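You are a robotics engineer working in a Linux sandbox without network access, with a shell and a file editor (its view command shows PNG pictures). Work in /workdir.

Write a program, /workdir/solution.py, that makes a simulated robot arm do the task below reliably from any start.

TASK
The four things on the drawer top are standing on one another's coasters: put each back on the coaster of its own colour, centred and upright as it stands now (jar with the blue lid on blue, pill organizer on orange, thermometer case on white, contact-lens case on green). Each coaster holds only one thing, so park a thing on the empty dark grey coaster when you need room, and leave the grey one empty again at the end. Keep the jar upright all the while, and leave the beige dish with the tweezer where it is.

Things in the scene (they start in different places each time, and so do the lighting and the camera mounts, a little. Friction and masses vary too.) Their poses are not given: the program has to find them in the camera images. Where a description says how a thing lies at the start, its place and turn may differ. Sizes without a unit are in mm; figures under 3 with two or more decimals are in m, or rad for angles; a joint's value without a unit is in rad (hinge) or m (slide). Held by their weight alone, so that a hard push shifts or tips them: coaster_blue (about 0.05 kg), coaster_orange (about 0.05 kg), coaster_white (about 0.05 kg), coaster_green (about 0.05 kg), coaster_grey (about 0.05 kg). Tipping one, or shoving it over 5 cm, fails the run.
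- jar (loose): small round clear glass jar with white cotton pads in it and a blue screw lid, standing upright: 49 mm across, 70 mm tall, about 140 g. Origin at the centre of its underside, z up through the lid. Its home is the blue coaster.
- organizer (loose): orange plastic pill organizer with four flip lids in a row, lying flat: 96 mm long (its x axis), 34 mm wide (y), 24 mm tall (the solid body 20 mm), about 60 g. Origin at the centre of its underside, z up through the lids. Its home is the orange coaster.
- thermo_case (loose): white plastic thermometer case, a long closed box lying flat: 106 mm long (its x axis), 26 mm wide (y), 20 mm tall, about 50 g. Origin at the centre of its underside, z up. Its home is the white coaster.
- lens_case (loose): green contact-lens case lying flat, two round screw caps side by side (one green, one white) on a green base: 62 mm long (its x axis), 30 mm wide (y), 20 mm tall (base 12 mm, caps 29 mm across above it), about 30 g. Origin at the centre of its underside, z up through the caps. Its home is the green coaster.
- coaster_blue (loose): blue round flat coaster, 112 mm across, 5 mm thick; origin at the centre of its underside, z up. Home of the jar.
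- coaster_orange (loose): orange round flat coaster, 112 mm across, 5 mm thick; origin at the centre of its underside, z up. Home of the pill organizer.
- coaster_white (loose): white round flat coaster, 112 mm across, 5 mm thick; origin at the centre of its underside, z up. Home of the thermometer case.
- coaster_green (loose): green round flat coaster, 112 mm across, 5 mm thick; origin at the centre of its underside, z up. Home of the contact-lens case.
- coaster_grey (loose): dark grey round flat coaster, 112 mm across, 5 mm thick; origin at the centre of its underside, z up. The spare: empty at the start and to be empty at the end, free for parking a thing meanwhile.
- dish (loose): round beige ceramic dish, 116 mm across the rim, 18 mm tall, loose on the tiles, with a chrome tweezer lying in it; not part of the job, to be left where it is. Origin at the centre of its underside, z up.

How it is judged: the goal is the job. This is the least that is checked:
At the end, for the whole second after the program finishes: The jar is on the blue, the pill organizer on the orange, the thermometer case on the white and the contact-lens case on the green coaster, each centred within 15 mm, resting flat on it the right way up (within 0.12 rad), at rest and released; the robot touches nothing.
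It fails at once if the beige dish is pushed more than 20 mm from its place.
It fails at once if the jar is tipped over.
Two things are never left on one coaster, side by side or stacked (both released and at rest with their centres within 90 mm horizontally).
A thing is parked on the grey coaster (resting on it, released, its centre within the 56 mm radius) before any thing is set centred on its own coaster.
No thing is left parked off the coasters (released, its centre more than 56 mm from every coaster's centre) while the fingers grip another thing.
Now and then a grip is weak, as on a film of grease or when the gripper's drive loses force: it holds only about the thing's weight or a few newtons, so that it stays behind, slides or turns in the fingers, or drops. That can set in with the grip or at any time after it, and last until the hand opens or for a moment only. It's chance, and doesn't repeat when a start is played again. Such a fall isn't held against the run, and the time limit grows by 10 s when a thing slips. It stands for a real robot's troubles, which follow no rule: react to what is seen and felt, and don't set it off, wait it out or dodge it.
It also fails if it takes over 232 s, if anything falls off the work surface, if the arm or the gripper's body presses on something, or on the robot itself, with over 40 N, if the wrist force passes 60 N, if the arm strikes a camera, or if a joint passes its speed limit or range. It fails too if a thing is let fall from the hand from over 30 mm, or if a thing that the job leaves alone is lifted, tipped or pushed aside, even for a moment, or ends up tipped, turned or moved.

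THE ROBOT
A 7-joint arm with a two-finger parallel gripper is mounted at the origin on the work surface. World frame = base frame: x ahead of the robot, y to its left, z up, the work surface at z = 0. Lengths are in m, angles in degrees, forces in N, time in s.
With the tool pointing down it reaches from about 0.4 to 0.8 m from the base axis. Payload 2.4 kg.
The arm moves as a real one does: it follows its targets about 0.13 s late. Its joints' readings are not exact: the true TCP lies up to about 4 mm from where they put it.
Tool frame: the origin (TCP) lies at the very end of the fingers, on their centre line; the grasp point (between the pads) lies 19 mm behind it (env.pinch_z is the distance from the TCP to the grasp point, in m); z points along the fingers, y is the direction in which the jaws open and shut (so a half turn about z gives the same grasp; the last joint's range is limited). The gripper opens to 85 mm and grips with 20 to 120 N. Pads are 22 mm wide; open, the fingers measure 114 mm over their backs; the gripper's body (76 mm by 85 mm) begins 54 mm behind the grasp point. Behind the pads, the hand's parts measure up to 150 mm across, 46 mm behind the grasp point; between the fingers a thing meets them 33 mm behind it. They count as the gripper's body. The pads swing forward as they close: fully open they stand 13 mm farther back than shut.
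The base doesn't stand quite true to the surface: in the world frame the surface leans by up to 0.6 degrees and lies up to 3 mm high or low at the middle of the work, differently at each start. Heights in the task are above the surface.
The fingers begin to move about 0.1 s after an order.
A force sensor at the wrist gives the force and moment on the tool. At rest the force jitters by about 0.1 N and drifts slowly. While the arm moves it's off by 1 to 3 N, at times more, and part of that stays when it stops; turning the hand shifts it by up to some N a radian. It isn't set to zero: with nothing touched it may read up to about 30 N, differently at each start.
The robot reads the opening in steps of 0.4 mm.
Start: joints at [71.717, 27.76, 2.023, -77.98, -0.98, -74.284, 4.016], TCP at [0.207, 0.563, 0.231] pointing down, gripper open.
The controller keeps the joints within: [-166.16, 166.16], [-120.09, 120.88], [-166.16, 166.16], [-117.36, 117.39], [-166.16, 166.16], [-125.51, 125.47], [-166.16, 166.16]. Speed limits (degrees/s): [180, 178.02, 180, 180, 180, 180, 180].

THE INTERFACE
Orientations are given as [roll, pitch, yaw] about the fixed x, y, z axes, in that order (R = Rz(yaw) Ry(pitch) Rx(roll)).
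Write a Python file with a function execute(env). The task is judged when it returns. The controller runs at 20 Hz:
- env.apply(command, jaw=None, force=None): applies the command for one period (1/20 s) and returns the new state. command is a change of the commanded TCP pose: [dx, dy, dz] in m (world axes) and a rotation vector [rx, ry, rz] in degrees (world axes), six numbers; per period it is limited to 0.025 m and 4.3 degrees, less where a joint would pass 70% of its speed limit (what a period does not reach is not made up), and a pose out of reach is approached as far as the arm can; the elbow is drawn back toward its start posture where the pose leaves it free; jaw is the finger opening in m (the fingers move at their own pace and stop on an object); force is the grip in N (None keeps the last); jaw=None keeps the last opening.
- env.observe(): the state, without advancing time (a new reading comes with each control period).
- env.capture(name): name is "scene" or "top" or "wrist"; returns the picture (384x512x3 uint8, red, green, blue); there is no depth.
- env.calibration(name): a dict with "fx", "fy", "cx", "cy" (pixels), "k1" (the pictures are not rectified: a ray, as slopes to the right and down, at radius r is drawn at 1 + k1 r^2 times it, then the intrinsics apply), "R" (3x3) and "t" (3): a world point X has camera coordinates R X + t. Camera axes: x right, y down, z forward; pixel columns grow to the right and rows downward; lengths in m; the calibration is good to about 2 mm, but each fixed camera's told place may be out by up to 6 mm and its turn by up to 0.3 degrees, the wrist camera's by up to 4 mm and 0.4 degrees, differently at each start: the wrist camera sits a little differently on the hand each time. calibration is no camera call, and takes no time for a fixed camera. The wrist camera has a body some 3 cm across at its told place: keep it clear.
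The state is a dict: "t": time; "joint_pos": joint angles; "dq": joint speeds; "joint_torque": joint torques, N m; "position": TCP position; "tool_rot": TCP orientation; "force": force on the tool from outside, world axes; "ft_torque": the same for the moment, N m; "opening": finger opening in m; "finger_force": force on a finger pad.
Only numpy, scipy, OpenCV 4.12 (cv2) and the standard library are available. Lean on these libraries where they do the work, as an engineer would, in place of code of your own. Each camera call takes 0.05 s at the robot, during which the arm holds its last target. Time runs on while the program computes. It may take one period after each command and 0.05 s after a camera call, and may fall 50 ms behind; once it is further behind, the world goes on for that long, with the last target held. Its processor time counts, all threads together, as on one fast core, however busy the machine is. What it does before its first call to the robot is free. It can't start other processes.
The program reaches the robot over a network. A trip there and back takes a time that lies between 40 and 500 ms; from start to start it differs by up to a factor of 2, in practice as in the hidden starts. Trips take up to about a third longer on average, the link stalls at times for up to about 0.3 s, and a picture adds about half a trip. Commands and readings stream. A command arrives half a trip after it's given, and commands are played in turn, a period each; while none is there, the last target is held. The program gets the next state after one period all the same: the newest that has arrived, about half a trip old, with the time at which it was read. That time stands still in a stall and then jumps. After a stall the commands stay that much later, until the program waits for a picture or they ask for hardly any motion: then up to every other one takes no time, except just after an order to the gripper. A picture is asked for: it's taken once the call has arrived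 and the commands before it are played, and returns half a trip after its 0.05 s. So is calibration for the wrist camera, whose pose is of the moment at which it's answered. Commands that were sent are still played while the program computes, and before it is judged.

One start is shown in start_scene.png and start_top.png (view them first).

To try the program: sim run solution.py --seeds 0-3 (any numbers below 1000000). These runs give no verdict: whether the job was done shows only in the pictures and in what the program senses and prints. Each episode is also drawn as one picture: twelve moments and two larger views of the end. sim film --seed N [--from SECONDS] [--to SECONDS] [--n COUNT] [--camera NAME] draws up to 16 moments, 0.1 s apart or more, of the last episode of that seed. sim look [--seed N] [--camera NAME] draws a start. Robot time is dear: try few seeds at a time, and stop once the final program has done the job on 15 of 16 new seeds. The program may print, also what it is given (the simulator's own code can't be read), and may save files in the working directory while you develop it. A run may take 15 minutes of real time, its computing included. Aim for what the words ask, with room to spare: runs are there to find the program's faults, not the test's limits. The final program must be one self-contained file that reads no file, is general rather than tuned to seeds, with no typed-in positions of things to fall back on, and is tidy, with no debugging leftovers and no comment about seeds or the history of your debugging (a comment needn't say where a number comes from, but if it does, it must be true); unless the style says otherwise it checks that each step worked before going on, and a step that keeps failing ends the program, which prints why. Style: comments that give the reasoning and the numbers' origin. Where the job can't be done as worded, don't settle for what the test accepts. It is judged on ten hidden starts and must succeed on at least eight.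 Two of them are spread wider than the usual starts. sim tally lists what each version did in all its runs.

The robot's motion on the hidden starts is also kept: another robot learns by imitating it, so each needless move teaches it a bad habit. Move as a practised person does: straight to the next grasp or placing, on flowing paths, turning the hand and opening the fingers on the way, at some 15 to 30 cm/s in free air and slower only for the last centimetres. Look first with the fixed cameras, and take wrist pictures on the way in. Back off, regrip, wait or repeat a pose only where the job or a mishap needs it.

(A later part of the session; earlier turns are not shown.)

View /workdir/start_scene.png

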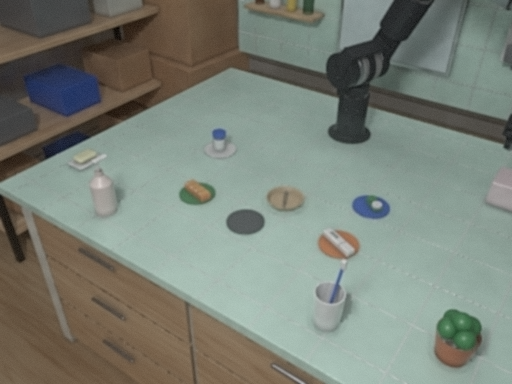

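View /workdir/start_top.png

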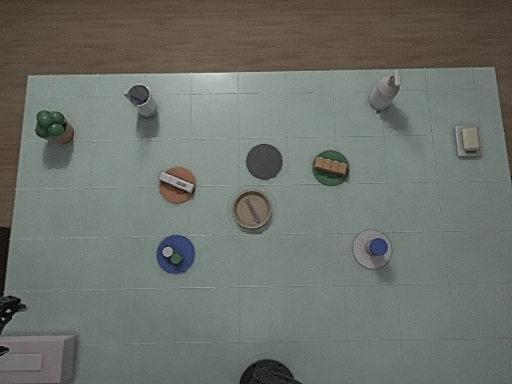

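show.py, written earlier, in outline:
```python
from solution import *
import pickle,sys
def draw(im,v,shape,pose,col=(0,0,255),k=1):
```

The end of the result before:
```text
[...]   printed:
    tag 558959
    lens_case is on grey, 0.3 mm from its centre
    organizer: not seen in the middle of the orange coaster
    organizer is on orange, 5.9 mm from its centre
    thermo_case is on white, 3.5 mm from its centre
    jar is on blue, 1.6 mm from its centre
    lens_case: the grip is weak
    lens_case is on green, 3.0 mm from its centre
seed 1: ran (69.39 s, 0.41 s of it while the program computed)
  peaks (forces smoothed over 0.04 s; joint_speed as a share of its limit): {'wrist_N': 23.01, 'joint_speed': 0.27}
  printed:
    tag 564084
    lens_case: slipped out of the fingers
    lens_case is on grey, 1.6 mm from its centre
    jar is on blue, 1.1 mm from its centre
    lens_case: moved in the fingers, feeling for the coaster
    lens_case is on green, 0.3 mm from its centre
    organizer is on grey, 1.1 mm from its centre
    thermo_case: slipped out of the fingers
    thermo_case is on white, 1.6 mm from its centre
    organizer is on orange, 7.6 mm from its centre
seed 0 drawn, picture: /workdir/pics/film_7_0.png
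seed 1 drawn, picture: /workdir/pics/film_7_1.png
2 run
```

```bash
cd /workdir; python3 show.py 558959 564084
```

View /workdir/v_558959.png

View /workdir/v_564084.png

View /workdir/pics/film_7_1.png

```text
== 558959
1 t=4.6 op=0.0600 ff=0 | orange d=[-2.1 -0.1  0.3] | lens_case d=[-6.5 -5.   0.  -0.8] sc=0.72 
2 t=6.3 op=0.0291 ff=31 
3 t=8.6 op=0.0291 ff=31 | grey d=[-5.3 -5.   1.3] | shift [0.   0.84] | set n=30 dz=0.2 fmax=18.3
4 t=10.8 op=0.0600 ff=0 | grey d=[-0.3 -0.1  0. ] | lens_case d=[-0.5  0.   0.   0. ] sc=0.76 
5 t=14.0 op=0.0639 ff=0 | white d=[-5.1 -1.2 -1.9] | organizer d=[-5.  -3.5  0.  -0.8] sc=0.68 
6 t=15.7 op=0.0334 ff=31 
7 t=18.6 op=0.0337 ff=10 | orange d=[ 1.4 -0.6  0. ] | shift [0.   0.96] | set n=42 dz=-2.4 fmax=9.8
8 t=21.4 op=0.0639 ff=0 | orange d=[-1.5  0.3  0. ] | organizer d=[ 4.  -7.   0.  16.2] sc=0.38 
9 t=23.0 op=0.0639 ff=0 | orange d=[-0.3  0.1  0. ] | organizer d=[  0.    8.5   0.  -16. ] sc=0.56 
10 t=24.9 op=0.0560 ff=0 | blue d=[-4.2 -0.6 -0.7] | thermo_case d=[-7.  -3.5  0.  -0.8] sc=0.93 
11 t=26.8 op=0.0255 ff=31 
12 t=29.1 op=0.0255 ff=30 | white d=[-1.2 -1.2  0. ] | shift [0. 1.] | set n=18 dz=1.8 fmax=31.4
13 t=30.9 op=0.0560 ff=0 | white d=[ 0.5 -0.1  0. ] | thermo_case d=[4.  0.5 0.  0. ] sc=0.52 
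14 t=33.0 op=0.0790 ff=0 | green d=[-5.1 -3.3 -0.5] | jar d=[-5. -3.  0.  0.] sc=0.88 
15 t=34.9 op=0.0477 ff=30 
16 t=36.8 op=0.0477 ff=31 | blue d=[0.3 0.4 0. ] | shift [0.   0.99] | set n=18 dz=1.6 fmax=18.3
17 t=38.4 op=0.0790 ff=0 | blue d=[ 0.4 -0.4  0. ] | jar d=[-0.5  1.   0.   0. ] sc=0.80 
18 t=41.4 op=0.0600 ff=0 | grey d=[0.3 0.2 0. ] | lens_case d=[0. 0. 0. 0.] sc=0.75 
19 t=43.1 op=0.0294 ff=15 
20 t=43.8 op=0.0600 ff=0 
21 t=45.2 op=0.0600 ff=0 | grey d=[-0.7 -0.   0. ] | lens_case d=[-1.   0.   0.   0.8] sc=0.75 
22 t=47.0 op=0.0291 ff=30 
23 t=50.4 op=0.0291 ff=30 | green d=[-0.1  0.5  0. ] | shift [0.   0.93] | set n=35 dz=-0.8 fmax=10.8
24 t=52.9 op=0.0600 ff=0 | green d=[-0.2 -0.5  0. ] | lens_case d=[2.  1.5 0.  0.8] sc=0.57 
== 564084
1 t=4.6 op=0.0600 ff=0 | blue d=[  7.8 -14.   -2.1] | lens_case d=[  3.  -12.5   0.    0. ] sc=0.59 
2 t=6.3 op=0.0291 ff=31 
3 t=8.4 op=0.0600 ff=0 | blue d=[-1.7  0.3  0. ] | lens_case d=[-1.5  1.   0.   0. ] sc=0.58 
4 t=10.6 op=0.0291 ff=31 
5 t=12.7 op=0.0291 ff=30 | grey d=[  3.5 -12.4  -4.4] | shift [0.   0.79] | set n=23 dz=0.9 fmax=8.0
6 t=14.4 op=0.0600 ff=0 | grey d=[ 0.4 -0.8  0. ] | lens_case d=[-0.5  0.5  0.   0. ] sc=0.58 
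7 t=17.5 op=0.0790 ff=0 | green d=[  1.7 -11.9   1.2] | jar d=[  2.  -12.5   0.    0. ] sc=0.84 
8 t=19.2 op=0.0477 ff=30 
9 t=21.5 op=0.0477 ff=31 | blue d=[ 1.1 -0.4  0. ] | shift [0.   0.99] | set n=16 dz=2.6 fmax=31.6
10 t=22.9 op=0.0790 ff=0 | blue d=[ 0.1 -0.7  0. ] | jar d=[-1.  -0.5  0.   0. ] sc=0.84 
11 t=25.1 op=0.0600 ff=0 | grey d=[0.1 0.2 0. ] | lens_case d=[0.5 0.  0.  0. ] sc=0.57 
12 t=26.8 op=0.0291 ff=32 
13 t=29.9 op=0.0291 ff=31 | green d=[ 0.2 -0.3  0. ] | shift [0.   0.55] | set n=142 dz=-1.1 fmax=16.0
14 t=37.6 op=0.0600 ff=0 | green d=[0.3 0.5 0. ] | lens_case d=[0.5 0.5 0.  0.2] sc=0.41 
15 t=39.6 op=0.0639 ff=0 | white d=[ 2.5 -9.3 -4.7] | organizer d=[  6.  -14.    0.   -2.2] sc=0.62 
16 t=41.2 op=0.0334 ff=32 
17 t=44.0 op=0.0334 ff=31 | grey d=[ 0.3 -0.4  0. ] | shift [0.   0.93] | set n=30 dz=-0.1 fmax=11.2
18 t=46.1 op=0.0639 ff=0 | grey d=[-0.5  0.1  0. ] | organizer d=[0.5 0.5 0.  0.8] sc=0.50 
19 t=48.0 op=0.0560 ff=0 | orange d=[  8.4 -17.2  -6.8] | thermo_case d=[  6.5 -11.    0.    0.8] sc=0.85 
20 t=49.6 op=0.0255 ff=31 
21 t=51.9 op=0.0560 ff=0 | orange d=[-1.   1.8  0. ] | thermo_case d=[0.5 2.  0.  0.8] sc=0.85 
22 t=54.0 op=0.0255 ff=30 
23 t=57.3 op=0.0255 ff=30 | white d=[-0.8 -1.9  0. ] | shift [0.   0.96] | set n=29 dz=0.3 fmax=12.2
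24 t=59.4 op=0.0560 ff=0 | white d=[0.3 0.5 0. ] | thermo_case d=[ 1. -1.  0.  0.] sc=0.23 
25 t=62.2 op=0.0639 ff=0 | grey d=[0.4 0.4 0. ] | organizer d=[1.  0.5 0.  0. ] sc=0.63 
26 t=63.8 op=0.0334 ff=31 
27 t=65.6 op=0.0334 ff=30 | orange d=[1.6 1.8 0. ] | shift [0.   0.99] | set n=16 dz=2.5 fmax=21.5
28 t=67.0 op=0.0639 ff=0 | orange d=[ 0.5 -0.9  0. ] | organizer d=[8.  0.5 0.  0.8] sc=0.50
```

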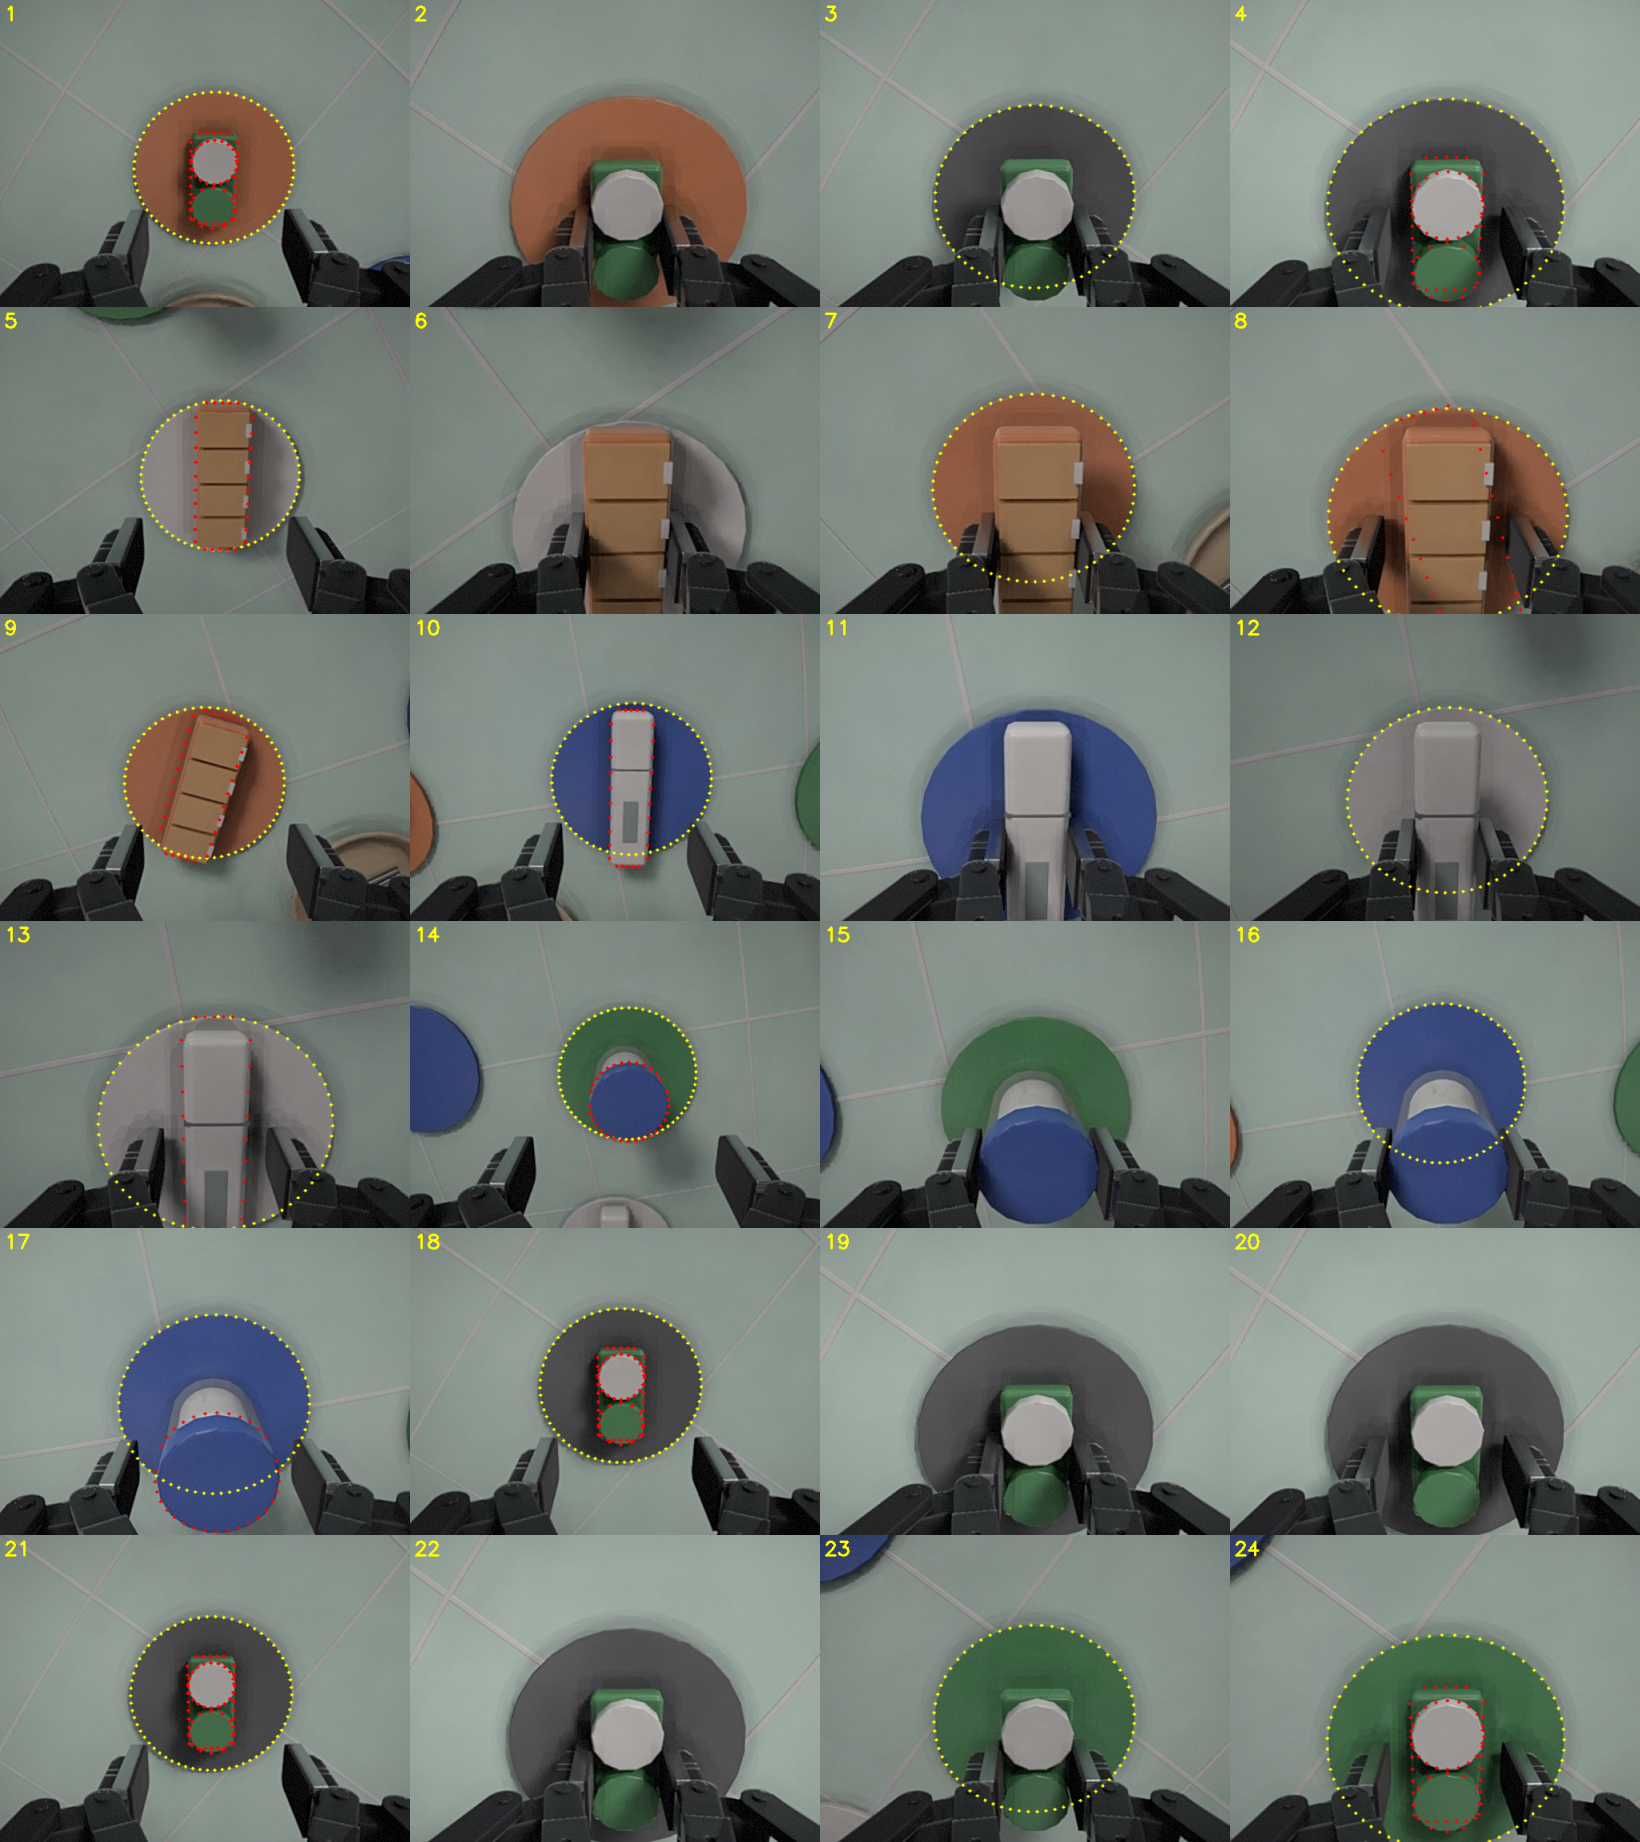

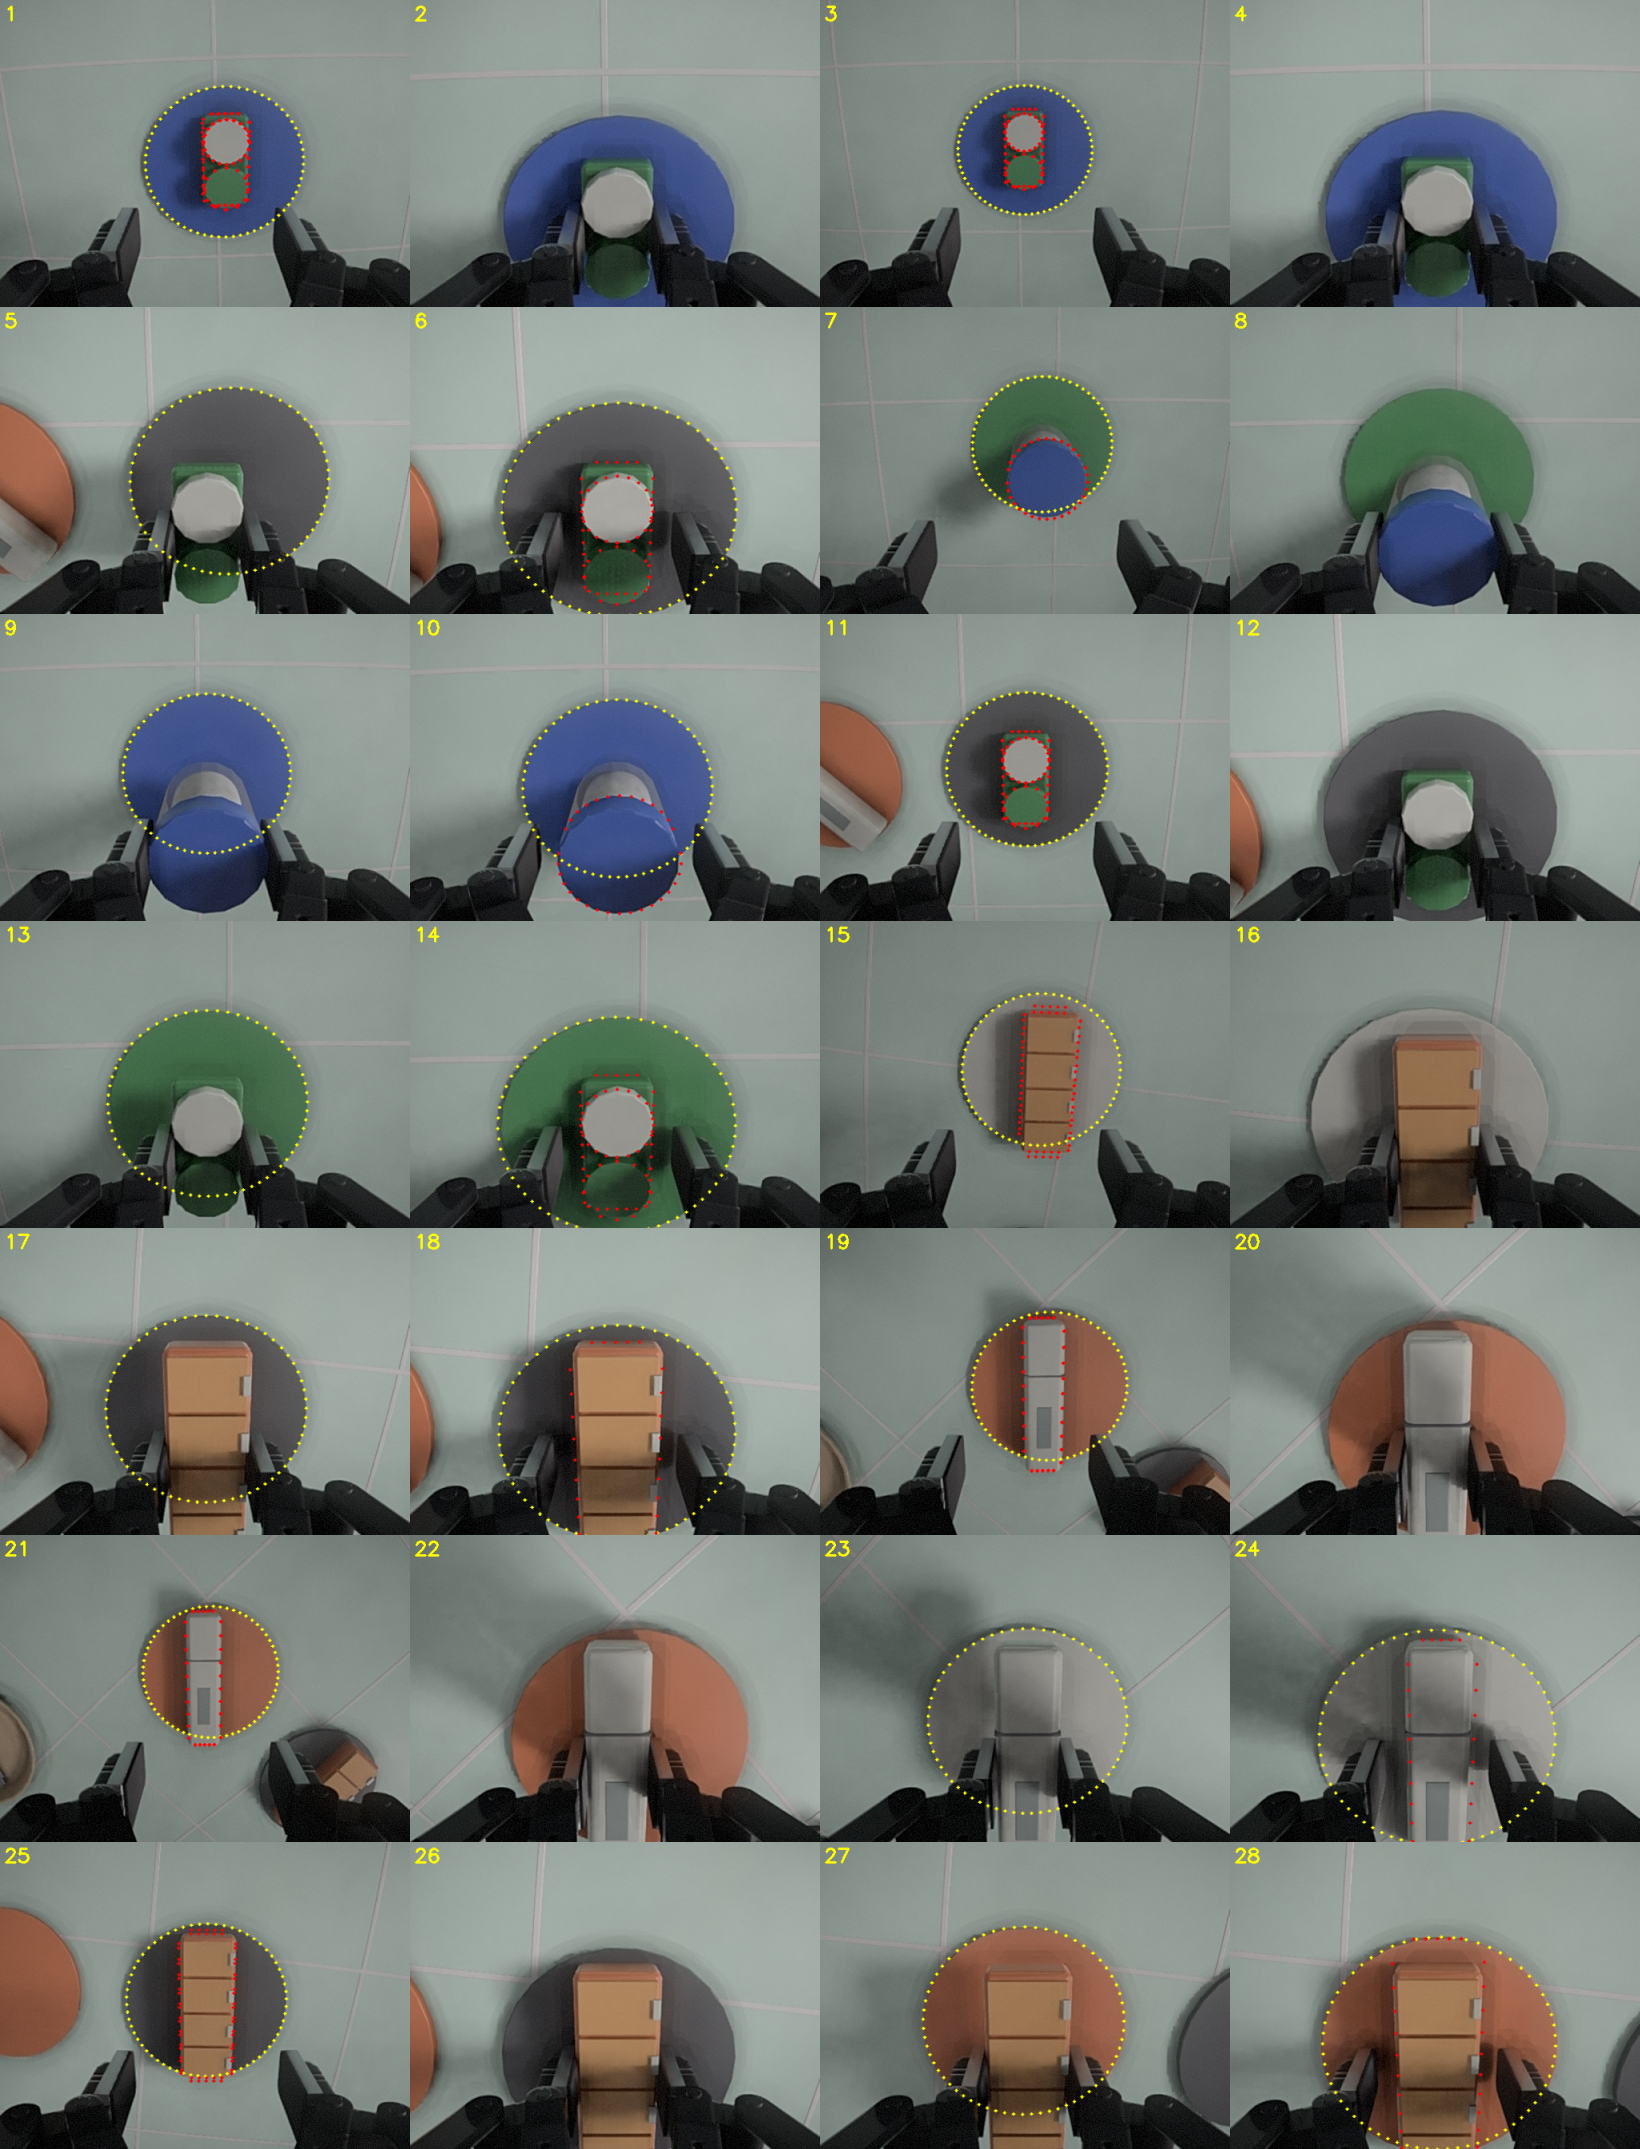

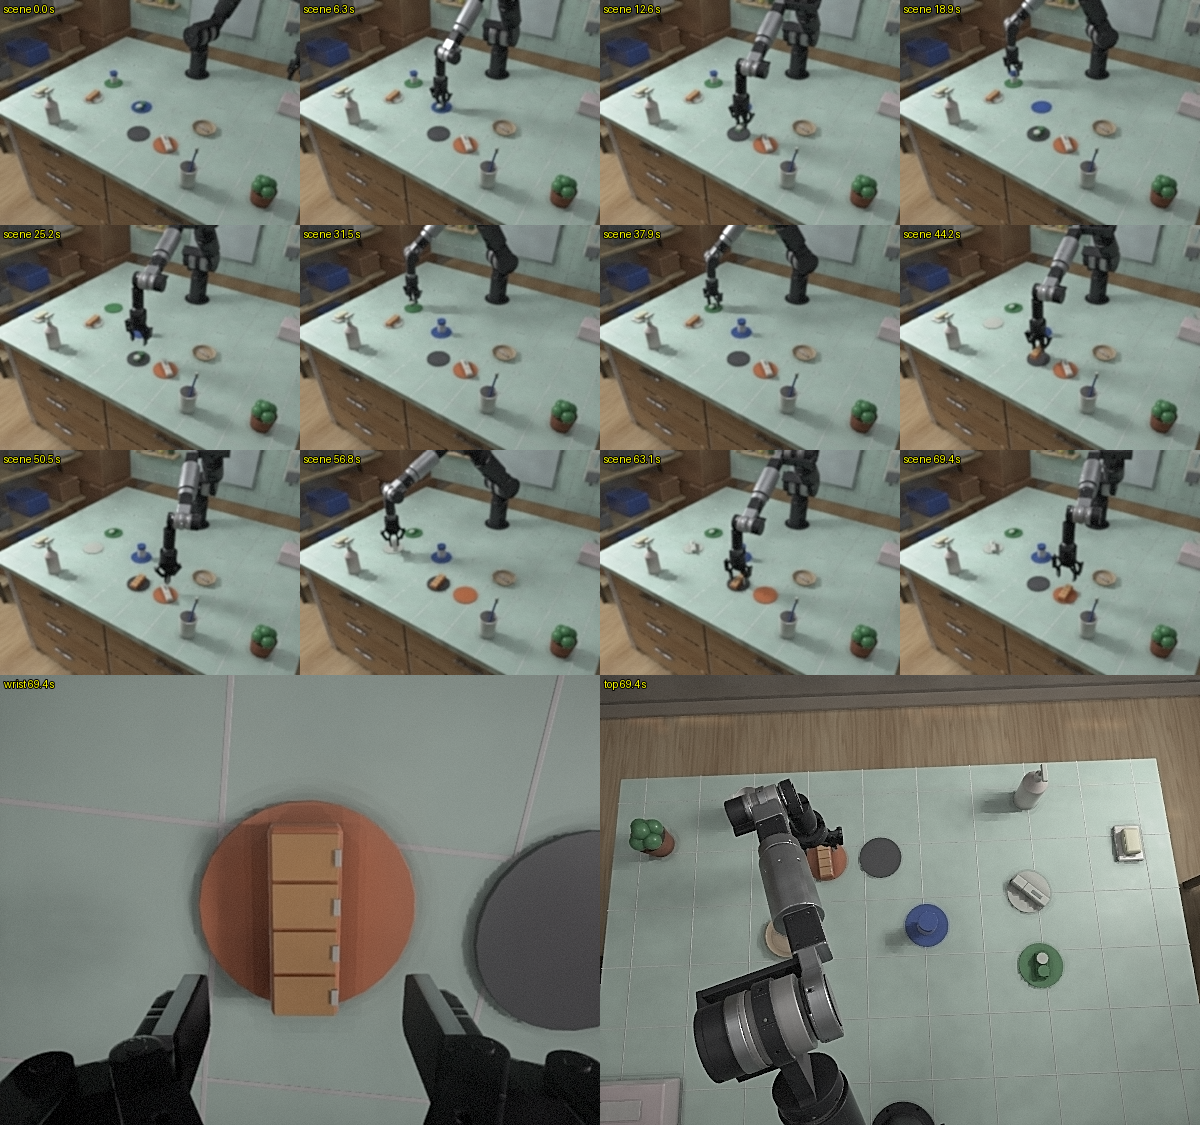

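```bash
cd /workdir; cat > t5.py <<'E'
from show import *
for tag in sys.argv[1:]:
    log,pics,fits=pickle.load(open(f'data/r_{tag}.pkl','rb'))
    mc={k:(a,r) for k,fn,a,kw,r in fits if fn=='measure_coaster'}
    cz=pics[0][2]['position'][2]+np.cumsum([l[0][2] for l in log])
    for k,fn,a,kw,r in fits:
        if fn!='set' or k-2 not in mc: continue
        def z(kk,src):
            aa,rr=mc[src]; 
            if rr is None: return np.nan
            m=View(*pics[kk][:2]).measure_coaster(aa[0],rr,False); return np.nan if m is None else 1e3*(m[2]-rr[2])
        print(tag,k,mc[k-2][0][0],'->',mc[k][0][0],'src dz in grip pic %.1f, goal dz preplace %.1f release %.1f'%(z(k-1,k-2),z(k,k),z(k+1,k)),'grip z above src %.1f'%(1e3*(pics[k-1][2]['position'][2]-mc[k-2][1][2])))
        L=log[r[0]+8:r[1]+5][-20:]; f0=log[r[0]][2]['force'][2]
        print('  cmd',(1e3*(cz[r[0]+8:r[1]+5][-20:]-a[0][2])).round(1)); print('  z  ',np.array([1e3*(l[2]['position'][2]-a[0][2]) for l in L]).round(1)); print('  f  ',np.array([l[2]['force'][2]-f0 for l in L]).round(1))
E
python3 t5.py 558959 564084
cat > t6.py <<'E'
from show import *
o=[]
for tag,ks in (('558959',(5,10,1)),('564084',(25,19,11))):
    log,pics,fits=pickle.load(open(f'data/r_{tag}.pkl','rb'))
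    for k in ks:
        a,r=[(a,r) for kk,fn,a,kw,r in fits if kk==k and fn=='find_thing'][-1]; v=View(*pics[k][:2]); p=r[0]
        g=np.stack(np.meshgrid(np.arange(-300,300)*.0002,np.arange(-150,150)*.0002),-1)
        xy=(p[:2]+turned(g.reshape(-1,2),p[3:])[0]).reshape(g.shape)
        im=v.sample(pics[k][0],v.project(xy,np.array(p[2]+THINGS[a[0]].height)))[...,::-1].copy(); im[:12,::50]=255; im[::50,:12]=255; o.append(im)
sheet(o,'m.png',3,1)
E
python3 t6.py
```

View /workdir/m.png

```text
558959 3 orange -> grey src dz in grip pic 0.3, goal dz preplace 0.2 release 0.3 grip z above src 8.2
  cmd [ 0.3  0.1 -0.1 -0.3 -0.4 -0.6 -0.8 -1.  -1.2 -1.3 -1.5 -1.7 -1.9 -2.1  0.2  0.2  0.2  0.2  0.2  0.2]
  z   [1.4 1.1 1.1 1.1 1.  1.  1.  1.  0.9 0.8 0.8 0.6 0.3 0.2 0.2 0.2 0.2 0.2 0.2 0.2]
  f   [-0.5 -0.1  0.1 -0.1 -0.3 -0.  -0.   0.1 -0.1 -0.   0.2  0.1  0.2  7.8  9.4  9.2 11.2 14.6 16.2 18.3]
558959 7 white -> orange src dz in grip pic 0.7, goal dz preplace -0.5 release 0.7 grip z above src 8.8
  cmd [-1.9 -2.1 -2.2 -2.4 -2.6 -2.8 -3.  -3.1 -3.3 -3.5 -3.7 -3.9 -4.  -4.2 -2.4 -2.4 -2.4 -2.4 -2.4 -2.4]
  z   [-0.2 -0.3 -0.5 -0.6 -0.7 -0.8 -0.9 -1.1 -1.3 -1.6 -1.8 -1.9 -2.2 -2.4 -2.4 -2.4 -2.4 -2.4 -2.4 -2.5]
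  f   [0.2 0.1 0.4 2.2 2.  1.9 2.  2.2 2.  1.8 2.1 2.  1.8 4.5 4.6 6.5 7.  8.2 8.6 9.8]
558959 12 blue -> white src dz in grip pic -0.2, goal dz preplace -0.1 release 0.7 grip z above src 8.8
  cmd [1.2 1.  1.  1.  0.8 0.6 0.5 0.3 0.1 1.8 1.8 1.8 1.8 1.8 1.8]
  z   [29.3 25.7 21.4 17.8 12.1 10.3  7.1  3.5  1.8  1.8  1.8  1.8  1.8  1.8  1.8]
  f   [ 0.3  0.  -0.4 -0.   0.5 -0.5 -0.7 -1.  29.2 30.  30.8 31.4 31.4 31.4 31.4]
558959 16 green -> blue src dz in grip pic 0.4, goal dz preplace -0.4 release -0.2 grip z above src 48.5
  cmd [1.2 1.  1.  1.  0.8 0.6 0.5 0.3 0.1 1.6 1.6 1.6 1.6 1.6 1.6]
  z   [29.4 28.1 25.1 22.2 16.9  8.5  5.5  2.9  1.6  1.6  1.6  1.6  1.6  1.6  1.6]
  f   [ 0.5  0.5  1.4  0.6 -0.2 -1.3 -1.3 -1.4 16.  16.6 17.  17.4 17.7 18.  18.3]
558959 23 grey -> green src dz in grip pic 0.3, goal dz preplace -0.7 release -0.9 grip z above src 8.6
  cmd [-0.6 -0.8 -1.  -1.2 -1.3 -1.5 -1.7 -1.9 -2.1 -2.2 -2.4 -2.6 -2.8 -3.  -0.8 -0.8 -0.8 -0.8 -0.8 -0.8]
  z   [ 0.8  0.5  0.3  0.  -0.1 -0.1 -0.1 -0.3 -0.3 -0.5 -0.5 -0.6 -0.8 -0.8 -0.8 -0.8 -0.8 -0.9 -0.9 -0.9]
  f   [-0.1 -0.   0.   0.  -0.   0.   0.   0.  -0.  -0.2 -0.2  0.2  2.4  3.5  5.2  6.9  8.3  9.5  9.5 10.8]
564084 5 blue -> grey src dz in grip pic -0.2, goal dz preplace -0.0 release 0.7 grip z above src 8.8
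  cmd [ 1.8  1.2  1.   1.   1.   0.8  0.6  0.4  0.1 -0.1 -0.3 -0.5 -0.7 -1.   0.9  0.9  0.9  0.9  0.9  0.9]
  z   [30.  25.3 22.8 17.6 10.7  6.5  4.3  2.3  1.5  1.4  1.3  1.2  1.   0.9  0.9  0.9  0.9  0.8  0.8  0.9]
  f   [-0.1  0.8  0.6 -0.1 -0.7 -1.3 -0.9 -1.2 -0.5 -0.4 -0.4 -0.5 -0.5  4.   4.3  5.   6.2  6.8  8.   8. ]
564084 9 green -> blue src dz in grip pic 1.1, goal dz preplace -0.7 release -0.0 grip z above src 48.6
  cmd [1.2 1.  1.  1.  0.8 0.6 0.4 2.6 2.6 2.6 2.6 2.6 2.6]
  z   [28.6 25.9 16.1 11.4  6.7  3.5  2.6  2.6  2.6  2.7  2.7  2.7  2.7]
  f   [ 0.2  0.5  0.1 -0.9 -1.  -0.6 31.6 24.3 23.7 21.  20.1 18.7 17.8]
564084 13 grey -> green src dz in grip pic 0.1, goal dz preplace -1.5 release -0.5 grip z above src 9.2
  cmd [-0.4 -0.7 -0.9 -1.1 -1.3 -1.5 -1.8 -2.  -2.2 -2.4 -2.6 -2.9 -3.1 -3.3 -1.1 -1.1 -1.1 -1.1 -1.1 -1.1]
  z   [ 1.7  1.5  1.2  1.   0.9  0.6  0.4  0.2 -0.  -0.2 -0.5 -0.7 -0.9 -1.1 -1.1 -1.1 -1.1 -1.1 -1.1 -1.1]
  f   [ 0.2  0.2  0.5  0.2  0.3 -0.1  0.1  0.1  0.3  0.1  0.  -0.1  0.4  4.   6.8  8.5 10.5 13.4 15.1 16. ]
564084 17 white -> grey src dz in grip pic 0.9, goal dz preplace -0.5 release 0.0 grip z above src 9.3
  cmd [ 0.1 -0.1 -0.3 -0.5 -0.7 -1.  -1.2 -1.4 -1.6 -1.8 -2.1 -2.3 -2.5 -2.7 -0.1 -0.1 -0.1 -0.1 -0.1 -0.1]
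  z   [ 1.   1.   1.1  1.1  1.1  1.2  1.2  1.2  1.2  1.   0.8  0.3 -0.  -0.1 -0.1 -0.1 -0.2 -0.1 -0.2 -0.2]
  f   [-0.4 -0.3 -0.3 -0.3 -0.2 -0.2 -0.2 -0.2 -0.1 -0.1 -0.2 -0.   1.2  5.6  5.2  4.9  9.6  9.8 11.2 10.9]
564084 23 orange -> white src dz in grip pic 2.0, goal dz preplace 0.1 release 1.1 grip z above src 9.1
  cmd [ 0.4  0.1 -0.1 -0.3 -0.5 -0.7 -1.  -1.2 -1.4 -1.6 -1.8 -2.1 -2.3 -2.5  0.3  0.3  0.3  0.3  0.3  0.3]
  z   [2.4 1.4 1.3 1.2 1.2 1.3 1.2 1.2 1.2 1.1 0.8 0.6 0.4 0.3 0.3 0.3 0.3 0.3 0.2 0.3]
  f   [-0.5 -0.1  0.1 -0.3 -0.1 -0.   0.1 -0.1  0.   0.   0.   0.1  2.1  5.7  6.3  9.  10.1 11.1 12.2 12.2]
564084 27 grey -> orange src dz in grip pic -0.2, goal dz preplace 1.7 release 2.5 grip z above src 8.3
  cmd [1.2 1.  1.  1.  0.8 0.6 0.4 2.5 2.5 2.5 2.5 2.5 2.5]
  z   [26.5 22.2 16.8 11.4  6.6  3.2  2.4  2.5  2.5  2.5  2.5  2.4  2.5]
  f   [ 0.3  0.7 -0.4 -1.  -0.8 -0.9 21.5 15.1 14.  13.8 14.2 14.6  6.6]
```

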